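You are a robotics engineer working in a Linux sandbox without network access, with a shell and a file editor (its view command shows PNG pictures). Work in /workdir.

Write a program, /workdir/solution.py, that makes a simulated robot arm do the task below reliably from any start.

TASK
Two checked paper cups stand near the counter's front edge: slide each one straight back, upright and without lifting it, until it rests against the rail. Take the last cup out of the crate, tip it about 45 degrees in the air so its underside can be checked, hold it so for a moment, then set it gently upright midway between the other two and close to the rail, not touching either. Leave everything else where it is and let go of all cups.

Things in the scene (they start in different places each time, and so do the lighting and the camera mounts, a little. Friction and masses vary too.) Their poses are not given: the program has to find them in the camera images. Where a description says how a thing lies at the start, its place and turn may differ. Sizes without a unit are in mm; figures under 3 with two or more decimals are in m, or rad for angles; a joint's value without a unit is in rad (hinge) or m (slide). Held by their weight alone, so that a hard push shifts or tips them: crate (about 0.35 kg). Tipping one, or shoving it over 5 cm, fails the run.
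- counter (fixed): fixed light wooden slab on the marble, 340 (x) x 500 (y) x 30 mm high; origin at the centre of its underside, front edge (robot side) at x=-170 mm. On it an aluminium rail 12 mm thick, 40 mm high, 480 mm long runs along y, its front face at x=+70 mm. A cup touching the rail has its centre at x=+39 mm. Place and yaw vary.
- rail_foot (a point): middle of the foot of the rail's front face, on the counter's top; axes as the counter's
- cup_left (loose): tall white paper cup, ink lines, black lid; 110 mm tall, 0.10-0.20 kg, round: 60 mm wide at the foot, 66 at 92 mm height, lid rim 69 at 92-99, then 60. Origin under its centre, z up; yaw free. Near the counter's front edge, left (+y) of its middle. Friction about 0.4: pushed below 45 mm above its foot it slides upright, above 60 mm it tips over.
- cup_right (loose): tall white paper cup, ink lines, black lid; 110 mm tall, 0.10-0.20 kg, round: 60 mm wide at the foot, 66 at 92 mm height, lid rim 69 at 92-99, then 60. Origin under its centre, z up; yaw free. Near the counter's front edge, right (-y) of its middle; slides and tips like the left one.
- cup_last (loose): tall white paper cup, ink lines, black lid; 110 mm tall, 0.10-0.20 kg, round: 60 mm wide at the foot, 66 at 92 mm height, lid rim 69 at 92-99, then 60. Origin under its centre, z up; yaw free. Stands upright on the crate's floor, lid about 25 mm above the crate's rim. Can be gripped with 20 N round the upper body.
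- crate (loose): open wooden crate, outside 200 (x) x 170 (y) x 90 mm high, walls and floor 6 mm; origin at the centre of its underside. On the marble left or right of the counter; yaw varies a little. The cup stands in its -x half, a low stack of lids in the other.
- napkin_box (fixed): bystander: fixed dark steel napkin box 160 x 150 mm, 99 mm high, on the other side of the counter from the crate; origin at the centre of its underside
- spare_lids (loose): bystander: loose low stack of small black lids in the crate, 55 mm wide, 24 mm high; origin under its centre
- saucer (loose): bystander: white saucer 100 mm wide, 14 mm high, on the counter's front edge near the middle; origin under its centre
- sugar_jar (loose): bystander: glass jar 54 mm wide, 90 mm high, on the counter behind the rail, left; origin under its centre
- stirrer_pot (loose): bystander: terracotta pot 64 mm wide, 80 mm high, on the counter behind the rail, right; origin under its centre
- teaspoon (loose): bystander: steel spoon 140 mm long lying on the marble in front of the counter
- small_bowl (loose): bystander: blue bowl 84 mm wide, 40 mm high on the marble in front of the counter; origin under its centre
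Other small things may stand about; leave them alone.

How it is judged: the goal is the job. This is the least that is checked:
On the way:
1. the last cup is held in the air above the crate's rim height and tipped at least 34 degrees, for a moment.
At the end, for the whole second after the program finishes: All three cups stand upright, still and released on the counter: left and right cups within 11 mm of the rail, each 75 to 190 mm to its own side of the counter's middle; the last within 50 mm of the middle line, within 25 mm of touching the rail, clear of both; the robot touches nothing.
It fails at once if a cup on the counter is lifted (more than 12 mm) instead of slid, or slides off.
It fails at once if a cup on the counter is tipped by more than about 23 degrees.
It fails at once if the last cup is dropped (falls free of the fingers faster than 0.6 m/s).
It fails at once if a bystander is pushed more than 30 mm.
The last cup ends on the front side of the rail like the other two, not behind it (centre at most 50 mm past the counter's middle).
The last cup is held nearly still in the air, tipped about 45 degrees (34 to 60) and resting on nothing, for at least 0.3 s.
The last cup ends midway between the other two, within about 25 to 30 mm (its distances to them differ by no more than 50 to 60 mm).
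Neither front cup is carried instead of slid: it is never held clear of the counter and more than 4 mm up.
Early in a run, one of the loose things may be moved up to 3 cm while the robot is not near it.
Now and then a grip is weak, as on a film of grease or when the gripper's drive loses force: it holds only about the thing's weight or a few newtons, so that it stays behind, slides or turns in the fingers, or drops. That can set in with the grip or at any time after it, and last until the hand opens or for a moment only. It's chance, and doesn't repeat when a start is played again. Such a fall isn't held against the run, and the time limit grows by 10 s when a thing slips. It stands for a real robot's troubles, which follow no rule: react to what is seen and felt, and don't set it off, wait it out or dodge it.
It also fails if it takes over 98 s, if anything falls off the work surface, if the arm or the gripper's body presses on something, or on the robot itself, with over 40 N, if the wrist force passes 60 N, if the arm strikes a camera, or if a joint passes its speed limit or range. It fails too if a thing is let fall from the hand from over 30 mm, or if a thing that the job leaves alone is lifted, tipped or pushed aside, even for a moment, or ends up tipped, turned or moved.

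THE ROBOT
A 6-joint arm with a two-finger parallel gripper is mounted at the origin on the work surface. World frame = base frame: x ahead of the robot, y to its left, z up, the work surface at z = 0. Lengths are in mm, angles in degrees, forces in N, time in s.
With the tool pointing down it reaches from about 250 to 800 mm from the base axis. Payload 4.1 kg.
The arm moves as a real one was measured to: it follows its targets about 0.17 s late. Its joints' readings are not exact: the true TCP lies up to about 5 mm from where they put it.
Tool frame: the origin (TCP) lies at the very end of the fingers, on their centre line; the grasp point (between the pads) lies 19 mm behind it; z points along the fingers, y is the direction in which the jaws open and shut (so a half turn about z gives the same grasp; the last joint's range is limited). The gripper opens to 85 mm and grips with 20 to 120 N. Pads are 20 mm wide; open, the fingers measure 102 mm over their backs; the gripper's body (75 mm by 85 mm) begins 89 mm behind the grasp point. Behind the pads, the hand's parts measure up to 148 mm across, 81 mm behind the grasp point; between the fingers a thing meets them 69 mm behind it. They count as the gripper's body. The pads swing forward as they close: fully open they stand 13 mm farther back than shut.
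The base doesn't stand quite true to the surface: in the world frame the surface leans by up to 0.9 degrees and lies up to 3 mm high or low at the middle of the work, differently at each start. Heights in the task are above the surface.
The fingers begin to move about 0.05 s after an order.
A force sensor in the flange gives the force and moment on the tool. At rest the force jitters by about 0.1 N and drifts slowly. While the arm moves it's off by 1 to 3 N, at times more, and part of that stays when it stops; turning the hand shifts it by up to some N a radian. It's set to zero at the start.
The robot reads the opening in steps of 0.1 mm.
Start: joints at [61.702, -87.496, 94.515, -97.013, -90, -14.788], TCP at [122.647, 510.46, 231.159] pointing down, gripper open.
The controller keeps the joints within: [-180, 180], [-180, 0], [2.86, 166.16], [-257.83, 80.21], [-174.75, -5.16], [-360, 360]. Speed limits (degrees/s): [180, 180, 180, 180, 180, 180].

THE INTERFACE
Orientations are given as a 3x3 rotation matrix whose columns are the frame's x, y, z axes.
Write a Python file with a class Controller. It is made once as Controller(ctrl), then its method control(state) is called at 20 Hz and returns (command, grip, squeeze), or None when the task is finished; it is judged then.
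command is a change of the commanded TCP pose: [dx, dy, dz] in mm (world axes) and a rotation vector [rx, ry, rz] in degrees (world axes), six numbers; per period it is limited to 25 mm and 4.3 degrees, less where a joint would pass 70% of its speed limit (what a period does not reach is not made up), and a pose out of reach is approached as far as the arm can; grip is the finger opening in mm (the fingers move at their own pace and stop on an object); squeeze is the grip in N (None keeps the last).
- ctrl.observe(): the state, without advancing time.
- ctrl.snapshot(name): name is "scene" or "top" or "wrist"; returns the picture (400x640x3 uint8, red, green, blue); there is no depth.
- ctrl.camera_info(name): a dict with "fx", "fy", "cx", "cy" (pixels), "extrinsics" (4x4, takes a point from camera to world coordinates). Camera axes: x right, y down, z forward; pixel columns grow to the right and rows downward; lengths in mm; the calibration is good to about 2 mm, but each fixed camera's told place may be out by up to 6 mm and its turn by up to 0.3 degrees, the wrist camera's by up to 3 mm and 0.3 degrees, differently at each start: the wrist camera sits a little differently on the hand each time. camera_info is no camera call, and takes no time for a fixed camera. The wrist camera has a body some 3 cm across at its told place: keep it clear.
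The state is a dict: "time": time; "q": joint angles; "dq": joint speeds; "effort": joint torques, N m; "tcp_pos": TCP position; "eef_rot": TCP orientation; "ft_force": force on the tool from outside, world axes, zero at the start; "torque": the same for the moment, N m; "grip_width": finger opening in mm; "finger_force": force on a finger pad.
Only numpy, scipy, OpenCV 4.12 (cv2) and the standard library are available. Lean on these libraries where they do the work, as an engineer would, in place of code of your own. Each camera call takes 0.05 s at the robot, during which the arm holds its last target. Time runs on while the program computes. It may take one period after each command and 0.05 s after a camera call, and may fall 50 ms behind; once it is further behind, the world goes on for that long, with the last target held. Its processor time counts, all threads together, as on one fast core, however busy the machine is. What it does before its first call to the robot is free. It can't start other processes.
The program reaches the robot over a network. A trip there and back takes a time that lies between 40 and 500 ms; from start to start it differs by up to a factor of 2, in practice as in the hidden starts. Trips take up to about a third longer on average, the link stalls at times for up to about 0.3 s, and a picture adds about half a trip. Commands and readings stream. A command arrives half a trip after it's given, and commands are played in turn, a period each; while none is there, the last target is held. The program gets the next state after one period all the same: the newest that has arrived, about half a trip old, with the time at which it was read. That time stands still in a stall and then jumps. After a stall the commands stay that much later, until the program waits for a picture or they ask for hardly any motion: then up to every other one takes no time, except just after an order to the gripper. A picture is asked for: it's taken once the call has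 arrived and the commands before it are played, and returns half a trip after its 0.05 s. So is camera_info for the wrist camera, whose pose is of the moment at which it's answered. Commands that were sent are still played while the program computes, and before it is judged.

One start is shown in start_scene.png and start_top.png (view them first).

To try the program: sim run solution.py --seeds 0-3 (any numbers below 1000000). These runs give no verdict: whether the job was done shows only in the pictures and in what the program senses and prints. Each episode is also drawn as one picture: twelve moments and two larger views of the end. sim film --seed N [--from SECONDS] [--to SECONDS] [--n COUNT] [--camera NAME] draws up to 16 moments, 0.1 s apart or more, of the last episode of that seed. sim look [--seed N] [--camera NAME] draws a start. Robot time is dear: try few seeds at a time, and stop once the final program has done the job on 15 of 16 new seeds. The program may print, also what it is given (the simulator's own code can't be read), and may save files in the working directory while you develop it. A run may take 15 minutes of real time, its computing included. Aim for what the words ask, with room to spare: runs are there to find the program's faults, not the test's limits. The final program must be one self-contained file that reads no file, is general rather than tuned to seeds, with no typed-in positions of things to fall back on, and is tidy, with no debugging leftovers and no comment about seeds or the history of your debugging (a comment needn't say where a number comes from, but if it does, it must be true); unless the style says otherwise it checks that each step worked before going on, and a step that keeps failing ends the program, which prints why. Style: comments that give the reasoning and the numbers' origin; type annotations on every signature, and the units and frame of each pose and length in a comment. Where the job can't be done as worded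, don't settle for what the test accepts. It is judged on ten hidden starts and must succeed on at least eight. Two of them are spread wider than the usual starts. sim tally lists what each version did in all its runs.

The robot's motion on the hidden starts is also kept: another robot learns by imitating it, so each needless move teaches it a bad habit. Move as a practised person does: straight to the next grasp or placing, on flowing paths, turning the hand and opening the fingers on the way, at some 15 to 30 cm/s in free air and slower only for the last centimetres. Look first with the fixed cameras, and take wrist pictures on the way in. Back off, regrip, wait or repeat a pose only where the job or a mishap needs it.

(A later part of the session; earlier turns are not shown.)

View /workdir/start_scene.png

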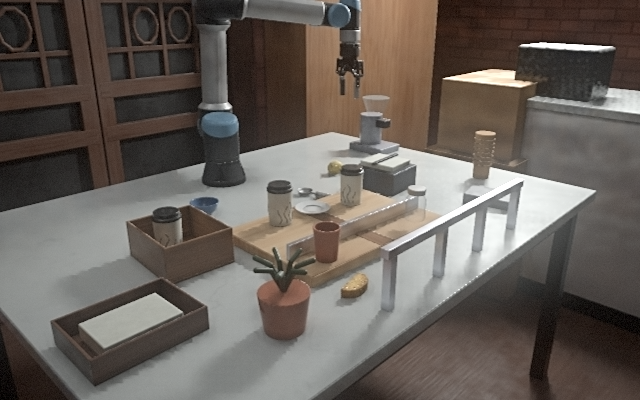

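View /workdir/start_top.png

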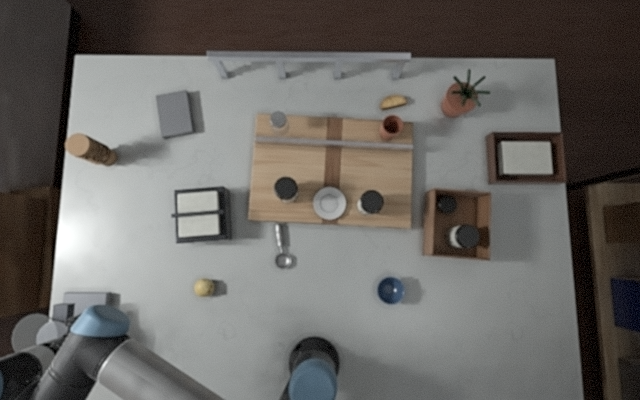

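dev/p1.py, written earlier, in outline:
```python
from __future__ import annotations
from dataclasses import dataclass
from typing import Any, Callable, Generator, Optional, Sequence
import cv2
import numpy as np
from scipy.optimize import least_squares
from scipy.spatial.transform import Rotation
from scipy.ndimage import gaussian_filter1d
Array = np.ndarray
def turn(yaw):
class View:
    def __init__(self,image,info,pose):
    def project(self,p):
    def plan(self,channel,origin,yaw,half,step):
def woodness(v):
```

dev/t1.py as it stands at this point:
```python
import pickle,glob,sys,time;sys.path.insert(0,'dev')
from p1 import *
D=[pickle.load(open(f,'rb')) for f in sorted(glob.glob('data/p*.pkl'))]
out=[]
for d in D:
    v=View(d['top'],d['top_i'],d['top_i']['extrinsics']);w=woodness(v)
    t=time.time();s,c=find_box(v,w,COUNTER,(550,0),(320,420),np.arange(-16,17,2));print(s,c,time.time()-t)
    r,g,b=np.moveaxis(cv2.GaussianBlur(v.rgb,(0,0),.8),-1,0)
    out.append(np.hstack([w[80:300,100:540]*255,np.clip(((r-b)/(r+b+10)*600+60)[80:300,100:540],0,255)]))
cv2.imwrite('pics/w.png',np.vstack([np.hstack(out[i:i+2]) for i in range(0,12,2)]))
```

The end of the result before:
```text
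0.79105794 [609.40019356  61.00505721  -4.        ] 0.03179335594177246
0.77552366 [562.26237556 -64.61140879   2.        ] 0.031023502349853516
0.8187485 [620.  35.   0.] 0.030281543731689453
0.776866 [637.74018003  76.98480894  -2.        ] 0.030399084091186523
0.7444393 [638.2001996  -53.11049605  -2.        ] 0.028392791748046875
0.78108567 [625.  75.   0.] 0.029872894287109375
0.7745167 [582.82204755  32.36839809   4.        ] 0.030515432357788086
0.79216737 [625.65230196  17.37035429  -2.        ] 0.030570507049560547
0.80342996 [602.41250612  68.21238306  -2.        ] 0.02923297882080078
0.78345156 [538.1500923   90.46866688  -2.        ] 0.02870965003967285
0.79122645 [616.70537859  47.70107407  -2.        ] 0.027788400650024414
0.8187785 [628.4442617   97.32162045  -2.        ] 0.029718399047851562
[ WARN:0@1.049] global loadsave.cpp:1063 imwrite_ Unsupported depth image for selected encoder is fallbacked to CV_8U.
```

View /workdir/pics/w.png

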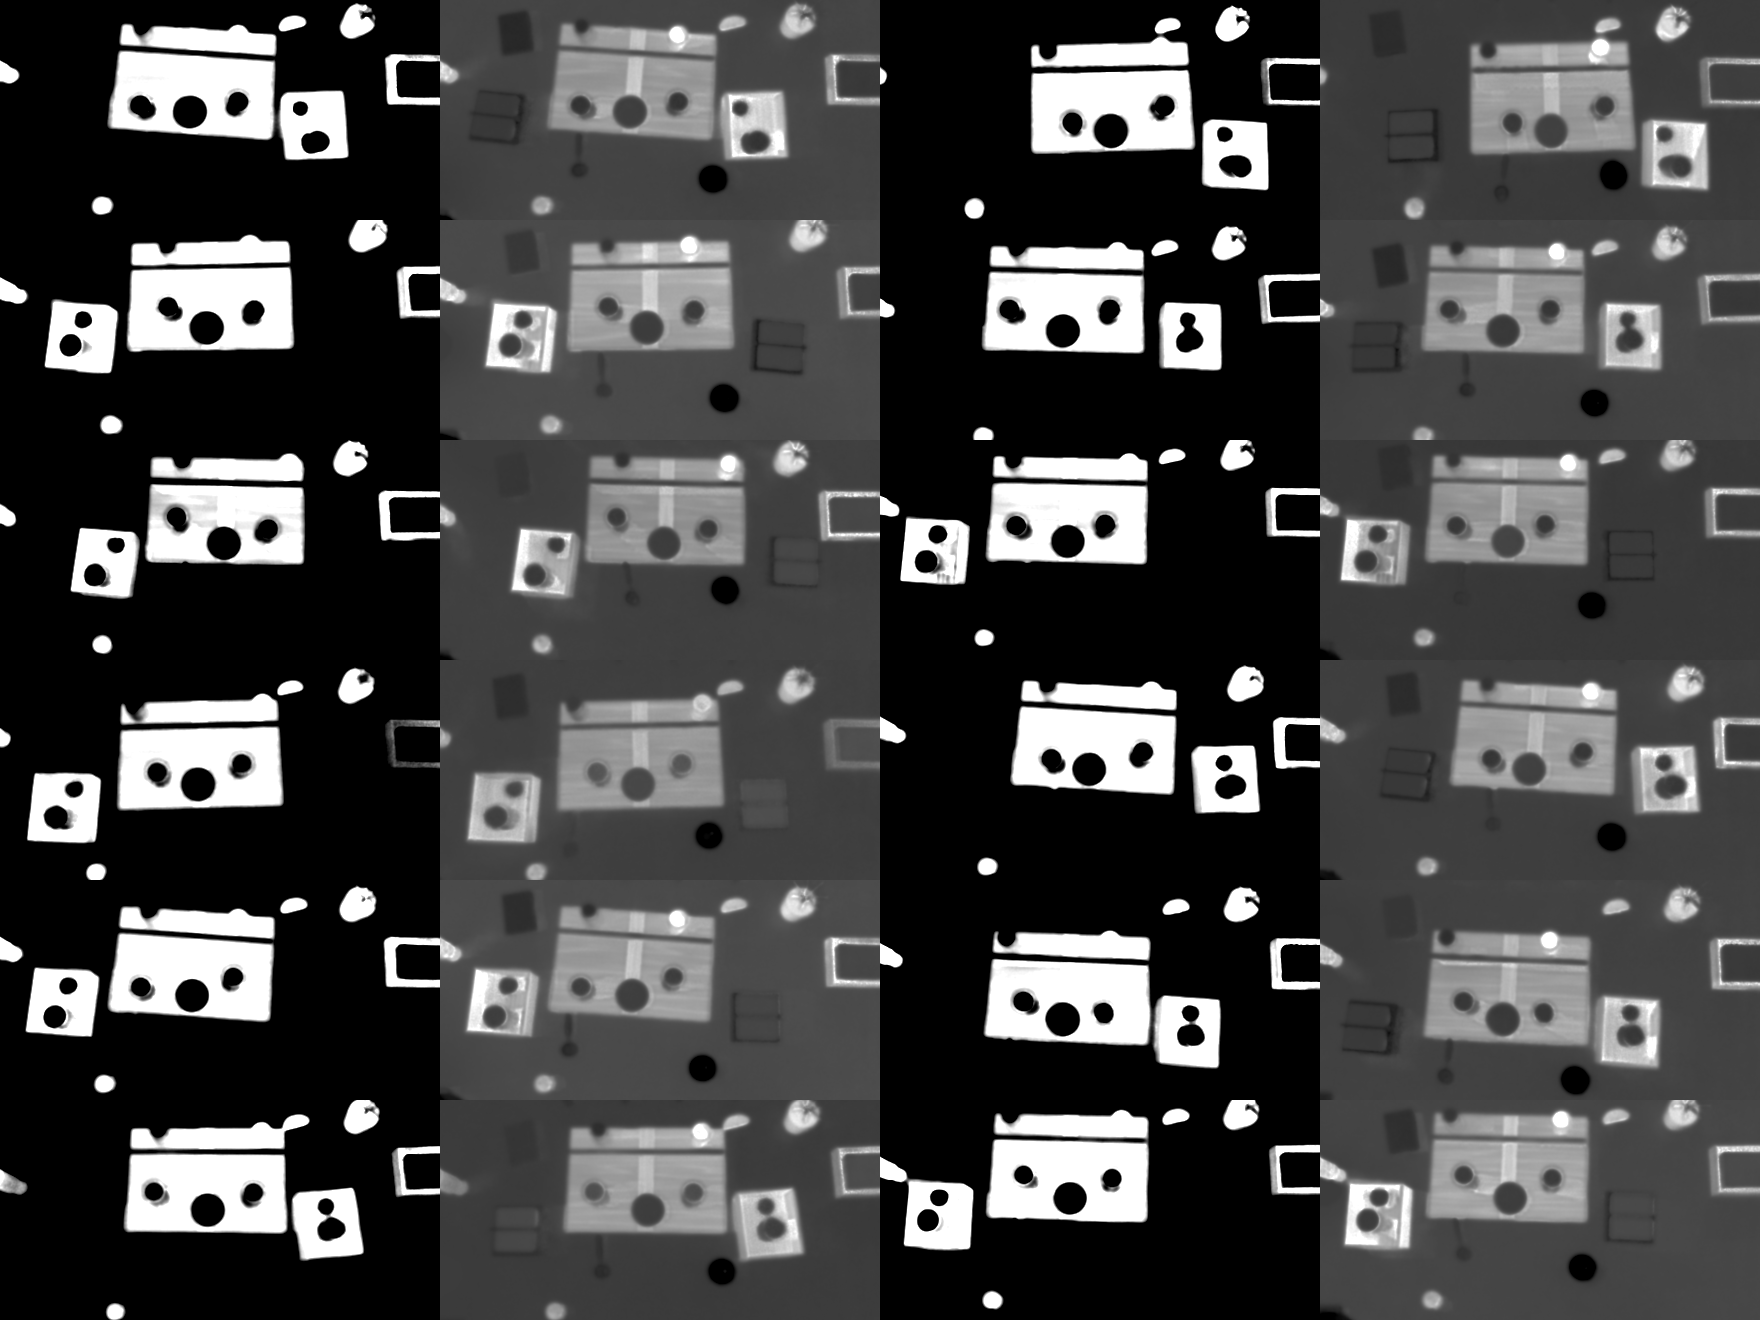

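```bash
cd /workdir; cat >> dev/p1.py <<'E'

def box_corners(lo,hi):
    return np.array(np.meshgrid(*zip(lo,hi))).reshape(3,-1).T.astype(float)
def ring(r,z,n=48):
    a=np.linspace(0,2*np.pi,n,endpoint=False)
    return np.c_[r*np.cos(a),r*np.sin(a),np.full(n,z)]
LID=np.vstack([ring(34.5,92),ring(34.5,99),ring(30,110)])

def outline(v,body,place,count):
    px=v.project(place(body))
    k=cv2.convexHull(px.astype(np.float32),returnPoints=False).ravel();k=np.r_[k,k[0]]
    d=np.diff(px[k],axis=0);L=np.linalg.norm(d,axis=1);s=np.r_[0,np.cumsum(L)]
    at=(np.arange(count)+.5)/count*s[-1];i=np.searchsorted(s,at)-1
    f=((at-s[i])/L[i])[:,None]
    pts=body[k[i]]*(1-f)+body[k[i+1]]*f
    n=np.c_[d[i,1],-d[i,0]]/L[i,None]
    return pts,n

def fit_outline(v,strength,body,place,guess,reaches,count=120):
    p=np.array(guess,float)
    for reach in reaches:
        pts,n=outline(v,body,lambda b:place(p,b),count)
        px=v.project(place(p,pts))
        t=np.arange(-reach-2,reach+2.1,.5)
        prof=cv2.remap(v.rgb,(px[:,None]+t[None,:,None]*n[:,None]).astype(np.float32),None,cv2.INTER_LINEAR,borderMode=cv2.BORDER_REPLICATE)
        g=strength(prof)[:,3:-3];t=t[3:-3]
        k=g[:,1:-1].argmax(1)+1;r=np.arange(count)
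        a,b,c=g[r,k-1],g[r,k],g[r,k+1]
        off=t[k]+.25*(a-c)/np.minimum(a-2*b+c,-1e-6)
        ok=(b>=a)&(b>=c)&(b>.2*np.median(b))&np.all((px>3)&(px<np.array(v.rgb.shape[1::-1])-4),1)
        tg=px+off[:,None]*n
        res=least_squares(lambda q:((v.project(place(q,pts[ok]))-tg[ok])*n[ok]).sum(1),p,loss='cauchy',f_scale=.6,max_nfev=12)
        p=res.x
    v.dbg=getattr(v,'dbg',[])+[(v.project(place(p,pts)),tg[ok])]
    return p,np.sum(np.abs(res.fun)<1.)/count

def slope(x): return gaussian_filter1d(x,1.5,axis=1,order=1)
def wood_edge(prof): return -slope(prof[...,0]-prof[...,2])
def lid_edge(prof):
    return slope(prof[...,0]+2*(prof[...,0]-prof[...,2]))
def flat(p,b): return b@turn(p[2]).T+np.r_[p[:2],0]

def find_lid(v,origin,yaw,half):
    step=3.;m=14
    im,g=v.plan(v.rgb,origin+[0,0,101],yaw,np.array(half)+m*step,step)
    lg=np.log(cv2.GaussianBlur(im,(0,0),.7)+10)
    f=np.dstack([lg[...,1],3*(lg[...,0]-lg[...,2])])
    H,W=f.shape[:2]
    def around(r,n):
        return np.array([f[m+i:H-m+i,m+j:W-m+j] for i,j in np.round(ring(r,0,n)[:,:2]/step).astype(int)])
    inner=np.concatenate([around(26,16),around(12,6)]);mean=inner.mean(0)
    outer=around(41,24)
    dist=lambda a:np.minimum(np.linalg.norm(a-mean,axis=-1),.5).mean(0)
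    s=dist(outer)-dist(inner)-np.maximum(mean[...,1]-.35,0)-np.maximum(mean[...,0]-np.log(135),0)*2
    k=np.unravel_index(s.argmax(),s.shape)
    return g[m:-m,m:-m][k]-[0,0,101],s[k]
E
cat > dev/t1.py <<'E'
import pickle,glob,sys,time;sys.path.insert(0,'dev')
from p1 import *
np.set_printoptions(precision=1,suppress=True)
D=[pickle.load(open(f,'rb')) for f in sorted(glob.glob('data/p*.pkl'))]
out=[]
for d in D:
    v=View(d['top'],d['top_i'],d['top_i']['extrinsics']);w=woodness(v)
    t=time.time();s,c=find_box(v,w,COUNTER,(550,0),(320,420),np.arange(-16,17,2))
    cb=box_corners((-170,-250,0),(170,250,30))
    c,q=fit_outline(v,wood_edge,cb,flat,c,(5,3))
    cv2.fillConvexPoly(w,cv2.convexHull(v.project(flat(c,cb)).round().astype('i4')),0)
    best=[]
    for side in (1,-1):
        best.append(find_box(v,w,CRATE,flat(c,np.array([-80,side*400,0]))[:2],(220,200),np.arange(-20,21,4)))
    s2,k=max(best,key=lambda b:b[0])
    k,q2=fit_outline(v,wood_edge,box_corners((-100,-85,0),(100,85,90)),flat,k,(8,4,3))
    print('counter',c,round(q,2),'crate',k,round(q2,2),[round(b[0],2) for b in best],(k-c)@turn(c[2]))
    for fr,o,h in ((c,(-60,140,30),(110,90)),(c,(-60,-140,30),(110,90)),(k,(-10,0,6),(70,60))):
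        p,sc=find_lid(v,flat(fr,np.array(o)),fr[2],h)
        p2,q=fit_outline(v,lid_edge,LID,lambda q,b:b+np.r_[q,p[2]],p[:2],(3,2),48)
        print('   ',p,round(sc,2),p2,round(q,2),(np.r_[p2-fr[:2],0]@turn(fr[2]))[:2])
    print(time.time()-t)
    S=2;im=cv2.resize(d['top'][...,::-1],None,fx=S,fy=S,interpolation=cv2.INTER_CUBIC)
    for a,b in v.dbg:
        for x in a: cv2.circle(im,tuple(((x+.5)*S-.5).round().astype(int)),0,(0,255,0),-1)
    out.append(im[180:560,220:1020])
cv2.imwrite('pics/w.png',np.vstack([np.hstack(out[i:i+3]) for i in range(0,12,3)]))
E
python3 dev/t1.py
```

View /workdir/pics/w.png

```text
counter [611.1  61.5  -3.6] 0.89 crate [ 465.6 -306.3    2.4] 0.99 [np.float32(0.21), np.float32(0.73)] [-122.1 -376.2    6. ]
    [508.9 205.2  30. ] 0.34 [511.7 206.9] 1.0 [-108.3  138.8]
    [521.4 -73.1  30. ] 0.35 [524.4 -73.5] 0.94 [ -78.  -140.2]
    [ 413.4 -302.5    6. ] 0.39 [ 415.4 -306.6] 0.92 [-50.1   1.8]
0.10908198356628418
counter [563.2 -64.6   2.6] 0.6 crate [ 387.1 -431.6   -2.2] 0.79 [np.float32(0.03), np.float32(0.7)] [-192.6 -358.6   -4.8]
    [464.9  50.   30. ] 0.33 [464.3  49.2] 1.0 [-93.6 118.2]
    [ 515.6 -207.    30. ] 0.34 [ 517.2 -208.5] 0.62 [ -52.5 -141.6]
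    [ 353.2 -427.3    6. ] 0.37 [ 350.7 -430.9] 0.83 [-36.4  -0.7]
0.11441874504089355
counter [621.9  36.9   0.5] 0.92 crate [482.6 427.9  -3.8] 0.92 [np.float32(0.7), np.float32(0.21)] [-135.8  392.2   -4.3]
    [557.9 149.3  30. ] 0.32 [559.9 148.9] 1.0 [-60.9 112.5]
    [545.  -94.8  30. ] 0.34 [548.1 -95.2] 0.75 [ -74.9 -131.4]
    [452.1 435.9   6. ] 0.42 [452.7 433.9] 0.44 [-30.3   4. ]
0.11055827140808105
counter [640.4  77.3  -3.1] 0.66 crate [ 498.7 -305.7   -4.6] 0.72 [np.float32(0.2), np.float32(0.74)] [-120.6 -390.2   -1.5]
    [582.6 229.7  30. ] 0.34 [584.4 228.5] 0.71 [-64.2 147.9]
    [575.7 -62.3  30. ] 0.35 [576.8 -61.3] 0.73 [ -55.9 -141.9]
    [ 486.3 -298.6    6. ] 0.39 [ 486.2 -301.7] 0.75 [-12.8   2.9]
0.11704516410827637
counter [640.5 -50.3  -1.5] 0.78 crate [466.9 318.7  -5.4] 0.82 [np.float32(0.75), np.float32(0.28)] [-183.4  364.2   -3.9]
    [590.4  94.1  30. ] 0.34 [591.3  94.1] 0.83 [-53.1 143. ]
    [ 553.3 -170.    30. ] 0.36 [ 554.1 -171.3] 0.58 [ -83.1 -123.3]
    [425.3 334.8   6. ] 0.4 [425.4 334.1] 0.56 [-42.8  11.3]
0.11259007453918457
counter [625.4  75.8  -0.7] 0.94 crate [477.5 481.4  -2.4] 0.72 [np.float32(0.64), np.float32(0.12)] [-152.9  403.7   -1.7]
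    [549.2 216.7  30. ] 0.31 [549.7 217.3] 0.85 [-77.4 140.5]
    [554.9 -42.4  30. ] 0.35 [555.2 -41.1] 0.69 [ -68.7 -117.7]
    [443.6 482.8   6. ] 0.41 [442.8 480.1] 0.52 [-34.6  -2.7]
0.11310982704162598
counter [583.4  32.    2.5] 0.82 crate [401.8 427.6  -0.6] 0.95 [np.float32(0.69), np.float32(0.12)] [-164.1  403.1   -3.1]
    [500.4 144.5  30. ] 0.38 [503.6 146.8] 1.0 [-74.7 118.2]
    [531.7 -89.4  30. ] 0.38 [533.1 -90.2] 0.98 [ -55.6 -119.9]
    [373.8 427.9   6. ] 0.42 [374.8 427.2] 0.65 [-27.   -0.6]
0.10828804969787598
counter [629.7  15.3  -2.3] 0.9 crate [ 495.  -377.6    3.5] 0.62 [np.float32(0.09), np.float32(0.72)] [-118.6 -398.     5.8]
    [526.4 132.5  30. ] 0.34 [529.7 134.2] 1.0 [-104.8  114.8]
    [ 555.  -124.8   30. ] 0.33 [ 555.4 -126.1] 0.67 [ -68.5 -144.3]
    [ 467.6 -388.3    6. ] 0.4 [ 470.  -392.6] 0.88 [-25.9 -13.4]
0.1151731014251709
counter [601.5  67.2  -2.9] 0.88 crate [459.3 462.9  -2.6] 0.87 [np.float32(0.68), np.float32(0.15)] [-161.9  388.     0.3]
    [500.6 212.4  30. ] 0.32 [503.  210.9] 0.92 [-105.6  138.5]
    [538.2 -54.8  30. ] 0.33 [537.6 -55.3] 0.69 [ -57.6 -125.5]
    [413.2 462.    6. ] 0.42 [414.9 459.1] 0.54 [-44.2  -5.8]
0.11047124862670898
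counter [542.4  91.8  -1.9] 0.94 crate [ 406.2 -270.9   -3.2] 0.95 [np.float32(0.2), np.float32(0.74)] [-124.2 -366.9   -1.3]
    [480.3 209.9  30. ] 0.32 [479.9 208.3] 0.92 [-66.3 114.4]
    [451.7 -18.3  30. ] 0.31 [451.6 -20.5] 1.0 [ -87.1 -115.2]
    [ 392.9 -276.1    6. ] 0.36 [ 393.  -278.6] 0.88 [-12.7  -8.4]
0.09954571723937988
counter [621.1  47.9  -2.6] 0.73 crate [ 457.9 -315.8    4. ] 0.97 [np.float32(0.11), np.float32(0.73)] [-146.6 -370.8    6.6]
    [561.6 190.8  30. ] 0.34 [562.9 191.9] 1.0 [-64.7 141.2]
    [548.6 -94.9  30. ] 0.37 [548.6 -94.8] 0.69 [ -66.  -145.8]
    [ 439.2 -320.2    6. ] 0.4 [ 440.6 -324.3] 0.81 [-17.9  -7.2]
0.10681462287902832
counter [633.3  95.2  -2.1] 0.72 crate [471.  492.6  -1.5] 0.69 [np.float32(0.69), np.float32(0.13)] [-177.   391.1    0.7]
    [580.9 219.3  30. ] 0.28 [580.8 220.1] 0.73 [-57.  122.8]
    [568.2 -39.4  30. ] 0.31 [568.8 -38.2] 0.65 [ -59.4 -135.8]
    [452.3 502.1   6. ] 0.41 [447.2 505.6] 0.5 [-24.2  12.3]
0.11065316200256348
```

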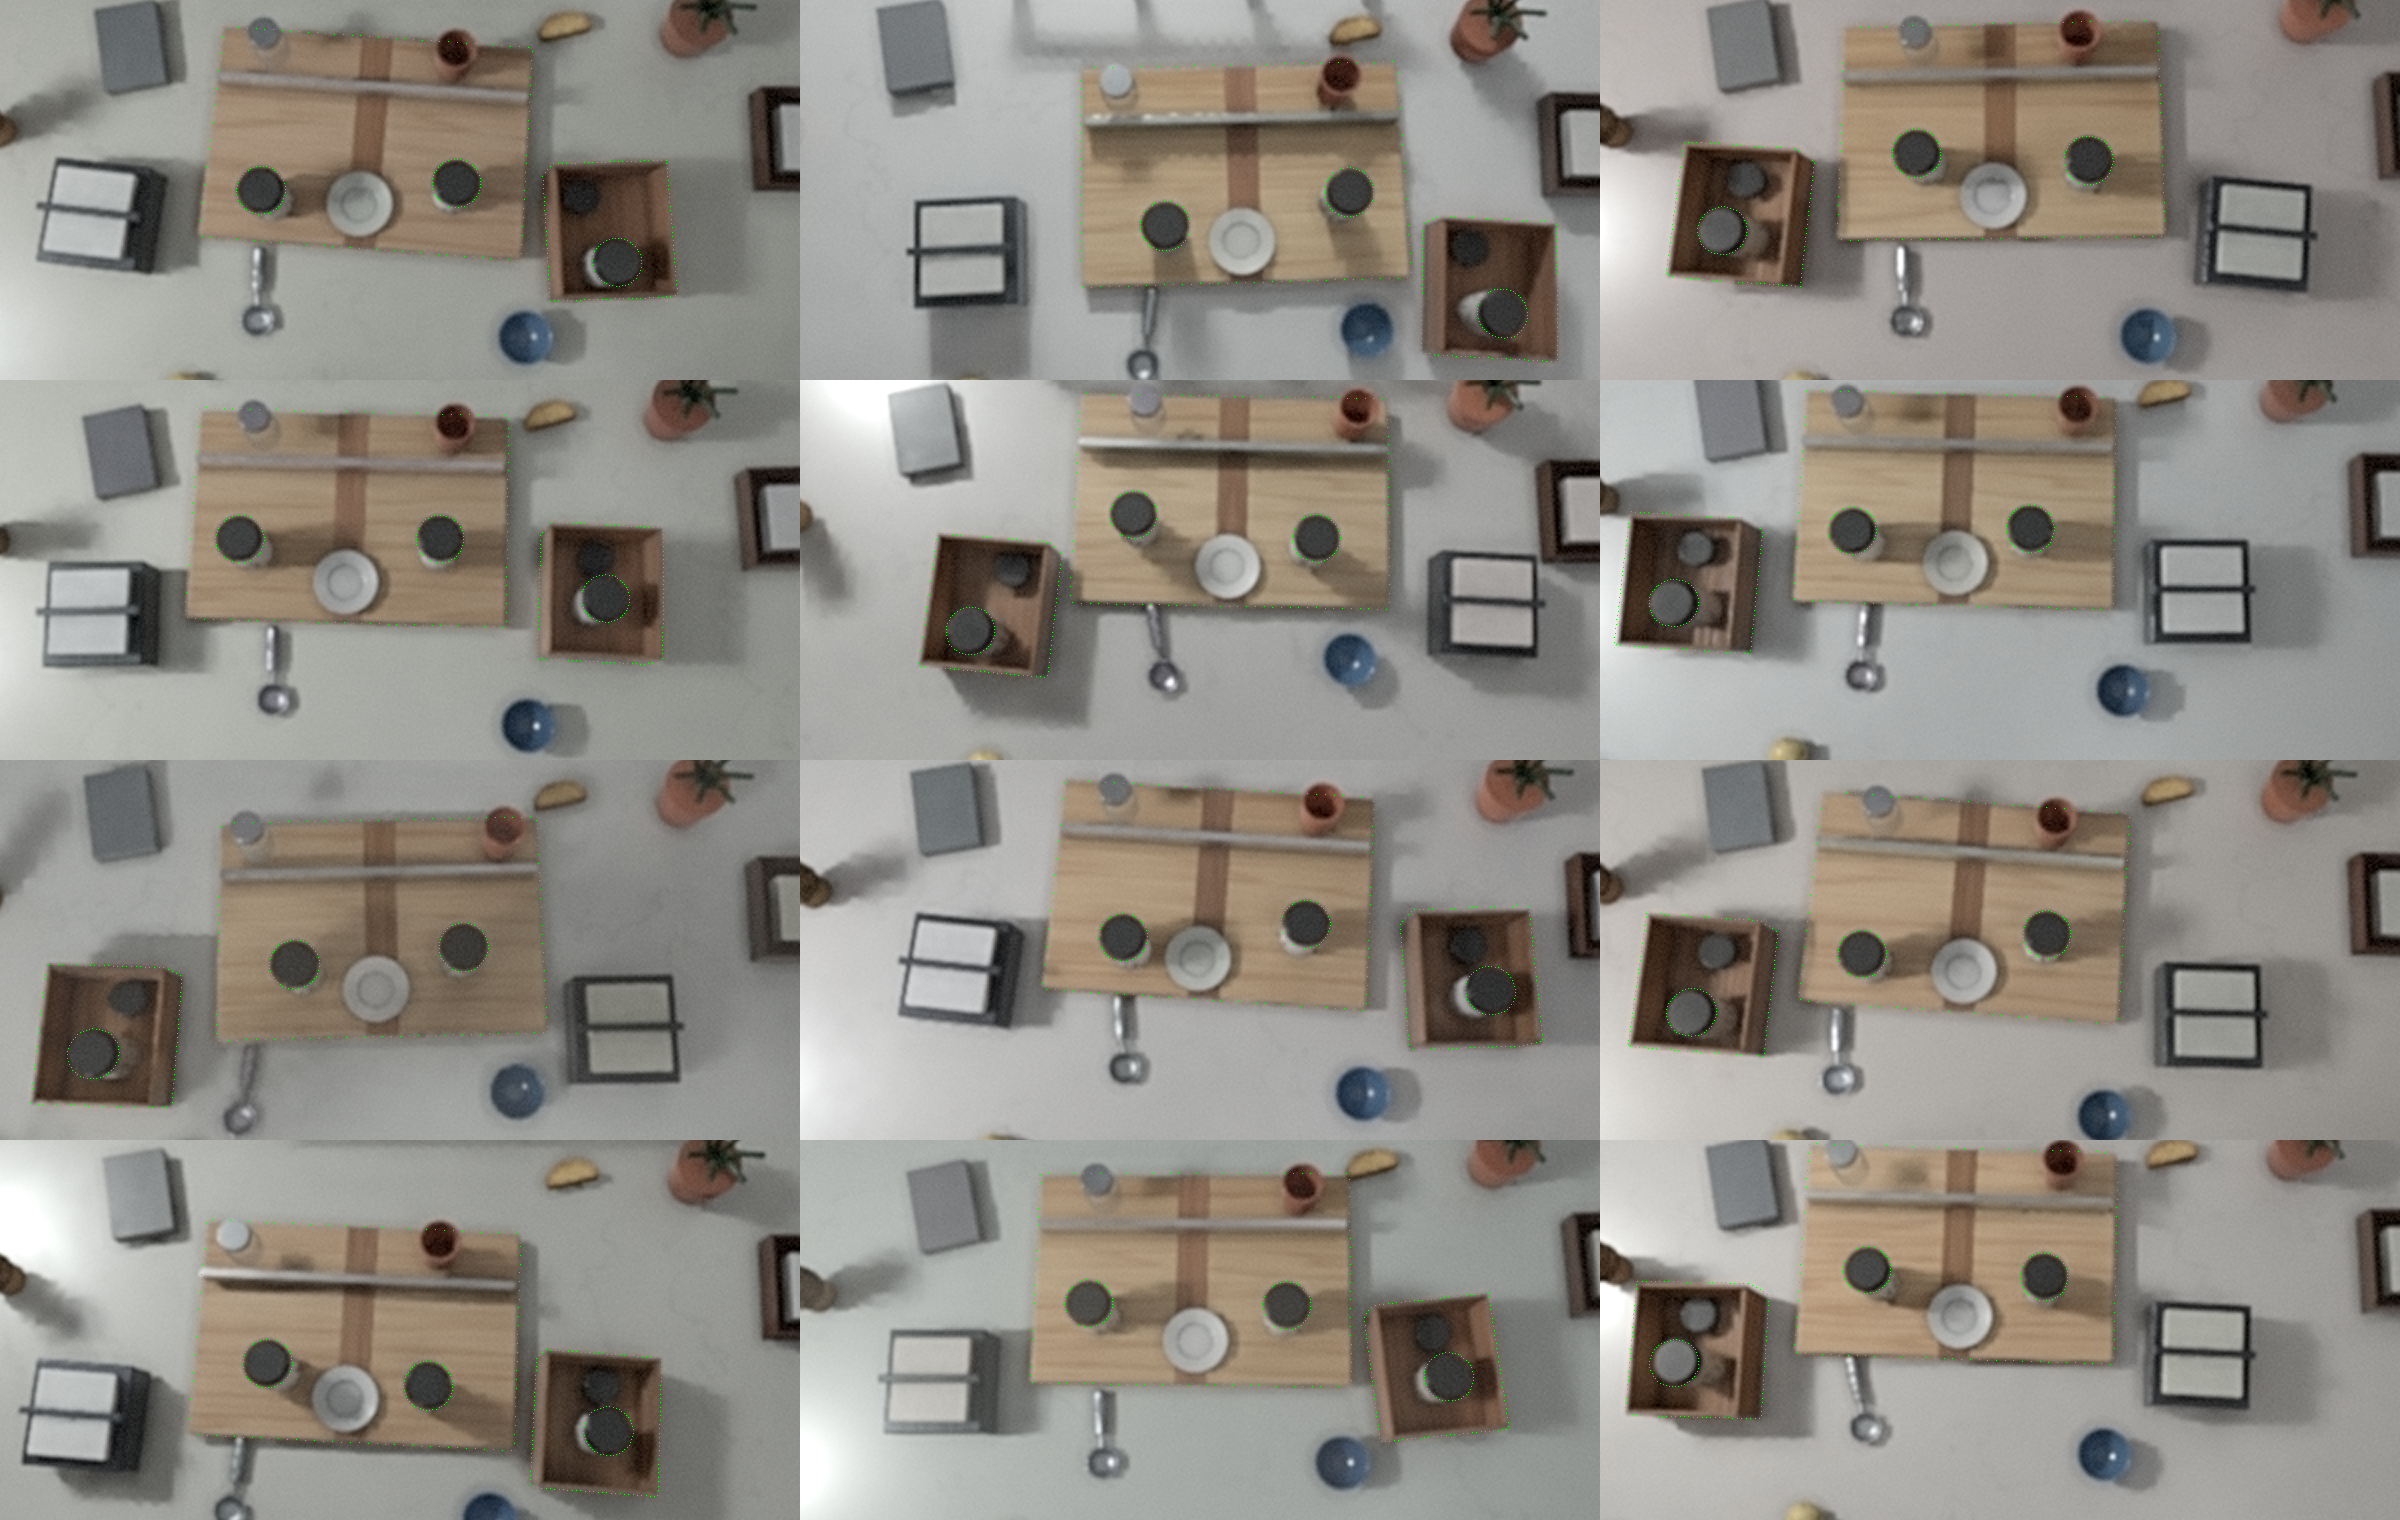

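```bash
cd /workdir; cat > dev/m1.py <<'E'

DT=.05
DOWN=np.diag([1.,-1,-1])
def attitude(p): return Rotation.from_euler('ZYX',[p[3],-p[4],p[5]],degrees=True).as_matrix()@DOWN
SCALE=np.array([1,1,1,4.,4,4])
def plan_path(start,legs,v0=0.,v1=0.,acc=700.):
    P=np.array([start]+[l[0] for l in legs])*SCALE
    pts=[P[0]];cap=[legs[0][1]]
    L=np.linalg.norm(np.diff(P,axis=0),axis=1)
    for i,(_,speed,blend) in enumerate(legs):
        b=0 if i==len(legs)-1 else min(blend,np.linalg.norm(P[i+1]-pts[-1]),L[i+1]*(.6 if i+2<len(legs) else 1))
        a=P[i+1]+(P[i]-P[i+1])*b/max(L[i],1e-9)
        seg=np.linspace(pts[-1],a,int(np.linalg.norm(a-pts[-1]))+2)[1:]
        pts+=list(seg);cap+=[speed]*len(seg)
        if b>0:
            c=P[i+1]+(P[i+2]-P[i+1])*b/L[i+1]
            u=np.linspace(0,1,int(2*b)+3)[1:,None]
            pts+=list((1-u)**2*a+2*u*(1-u)*P[i+1]+u*u*c);cap+=list(speed+(legs[i+1][1]-speed)*u[:,0])
    pts=np.array(pts);cap=np.array(cap,float)
    keep=np.r_[True,np.linalg.norm(np.diff(pts,axis=0),axis=1)>1e-3];pts=pts[keep];cap=cap[keep]
    if len(pts)<3: return P[-1:]/SCALE
    d=np.diff(pts,axis=0);ds=np.linalg.norm(d,axis=1);tan=d/ds[:,None]
    kap=np.linalg.norm(np.diff(tan,axis=0),axis=1)/((ds[1:]+ds[:-1])/2)
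    cap[1:-1]=np.minimum(cap[1:-1],np.sqrt(acc/(kap+1e-9)));cap[0]=v0;cap[-1]=v1
    s=np.r_[0,np.cumsum(ds)]*2*acc
    v=np.sqrt(np.maximum(np.minimum(np.minimum.accumulate(cap**2-s)+s,np.minimum.accumulate((cap**2+s)[::-1])[::-1]-s),0))
    t=np.r_[0,np.cumsum(2*ds/(v[1:]+v[:-1]))]
    T=np.linspace(0,t[-1],int(np.ceil(t[-1]/DT))+1)[1:]
    return np.array([np.interp(T,t,c) for c in pts.T]).T/SCALE

import pickle
class Controller:
    def __init__(s,ctrl):
        s.c=ctrl;s.st=ctrl.observe();R=s.st['eef_rot']
        s.pose=np.r_[s.st['tcp_pos'],np.degrees(np.arctan2(R[1,0],R[0,0])),0,0];s.grip=85;s.sq=20
        s.log=[];s.pics=[];s.tag='';s.gen=s.run()
    def control(s,st):
        s.st=st;old=s.pose.copy()
        try: next(s.gen)
        except StopIteration:
            pickle.dump((s.log,s.pics),open('/workdir/data/exp.pkl','wb'));return None
        s.log.append((st,s.pose.copy(),s.grip,s.tag))
        return np.r_[s.pose[:3]-old[:3],Rotation.from_matrix(attitude(s.pose)@attitude(old).T).as_rotvec(degrees=True)],s.grip,s.sq
    def go(s,legs,**k):
        for p in plan_path(s.pose,legs,**k):
            s.pose=p;yield
    def wait(s,n):
        for _ in range(n): yield
    def pic(s,name='wrist'):
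        a=s.c.observe();im=s.c.snapshot(name);b=s.c.observe();i=s.c.camera_info(name)
        s.pics.append((s.tag,name,im,i,a,b,s.c.observe()));return View(im,i,i['extrinsics'])
    def run(s):
        v=s.pic('top');w=woodness(v)
        _,c=find_box(v,w,COUNTER,(550,0),(320,420),np.arange(-16,17,2))
        cb=box_corners((-170,-250,0),(170,250,30))
        c,q=fit_outline(v,wood_edge,cb,flat,c,(5,3))
        cv2.fillConvexPoly(w,cv2.convexHull(v.project(flat(c,cb)).round().astype('i4')),0)
        _,k=max([find_box(v,w,CRATE,flat(c,np.array([-80,side*400,0]))[:2],(220,200),np.arange(-20,21,4)) for side in (1,-1)],key=lambda b:b[0])
        k,q2=fit_outline(v,wood_edge,box_corners((-100,-85,0),(100,85,90)),flat,k,(8,4,3))
        cups=[]
        for fr,o,h in ((c,(-60,140,30),(110,90)),(c,(-60,-140,30),(110,90)),(k,(-10,0,6),(70,60))):
            p,sc=find_lid(v,flat(fr,np.array(o)),fr[2],h)
            cups.append(np.r_[fit_outline(v,lid_edge,LID,lambda q,b:b+np.r_[q,p[2]],p[:2],(3,2),48)[0],p[2]])
        print(c,k,cups)
        loc=lambda p:(p-np.r_[c[:2],0])@turn(c[2])
        P=lambda x,y,z,pi=30,ro=0:np.r_[flat(c,np.array([x,y,z])),c[2],pi,ro]
        s.grip=38;pre=[];ys=[]
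        for n,cup in enumerate(cups[:2]):
            x,y,_=loc(cup);ys.append(y)
            s.tag=f'look{n}'
            yield from s.go(pre+[(P(x-60,y,165),280,0)]);s.pic()
            yield from s.wait(8);s.pic()
            s.tag=f'push{n}'
            yield from s.go([(P(x-62,y,56),150,25),(P(x-30,y,56),60,0),(P(-8,y,56),100,0)])
            yield from s.wait(8);s.pic();yield from s.wait(3)
            s.tag=f'creep{n}';f0=s.st['ft_force'].copy();ax=turn(c[2])[:,0]
            for i in range(130):
                s.pose=s.pose+np.r_[ax*.25,0,0,0];yield
                if (f0-s.st['ft_force'])@ax>3:break
            s.tag=f'stop{n}'
            yield from s.wait(10);s.pic()
            pre=[(P(-50,y,75),200,40),(P(-130,y*.3,165),280,80)]
        s.tag='lookc';cup=cups[2]
        Q=lambda z:np.r_[cup[:2],z,k[2],0,0]
        yield from s.go([(P(-40,y,70),200,30),(P(-70,y,200,20),280,80),(Q(170),280,0)])
        s.grip=85;yield from s.wait(12);s.pic()
        s.tag='down';yield from s.go([(Q(58),120,0)]);yield from s.wait(8);s.pic()
        s.tag='close';s.grip=0;yield from s.wait(20);s.pic()
        s.tag='lift';yield from s.go([(Q(200),150,0)]);yield from s.wait(10);s.pic()
        s.tag='tip';y=np.mean(ys);yield from s.go([(P(-60,y*.5+loc(cup)[1]*.5,230,0,-45),200,0)]);yield from s.wait(10);s.pic();s.pic('scene');s.pic('top')
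        s.tag='over';yield from s.go([(P(28,y,130,0,0),200,0)]);yield from s.wait(10);s.pic()
        s.tag='set';yield from s.go([(P(28,y,94,0,0),80,0)]);yield from s.wait(8);f0=s.st['ft_force'].copy()
        for i in range(80):
            s.pose=s.pose+[0,0,-.4,0,0,0];yield
            if (s.st['ft_force']-f0)[2]>3:break
        s.tag='setstop';yield from s.wait(10);s.pic()
        s.tag='open';s.grip=85;yield from s.wait(10)
        yield from s.go([(P(28,y,190,0,0),150,0)]);yield from s.wait(8);s.pic()
E
cat dev/p1.py dev/m1.py > dev/exp.py; sim run dev/exp.py --seeds 0; ls pics
```

```text
seed 0: ran (41.16 s, 0.07 s of it while the program computed)
  peaks (forces smoothed over 0.04 s; joint_speed as a share of its limit): {'wrist_N': 20.65, 'joint_speed': 0.41}
  printed:
    [611.08152754  61.53041485  -3.60806472] [ 465.58018383 -306.25977672    2.42822776] [array([511.72022576, 206.87988814,  30.        ]), array([524.44905603, -73.51457271,  30.        ]), array([ 415.41025753, -306.63059093,    6.        ])]
seed 0 drawn, picture: /workdir/pics/film_13_0.png
1 run
film_13_0.png
look_1.png
look_2.png
m_scene.png
m_top.png
r0.png
r1.png
w.png
```

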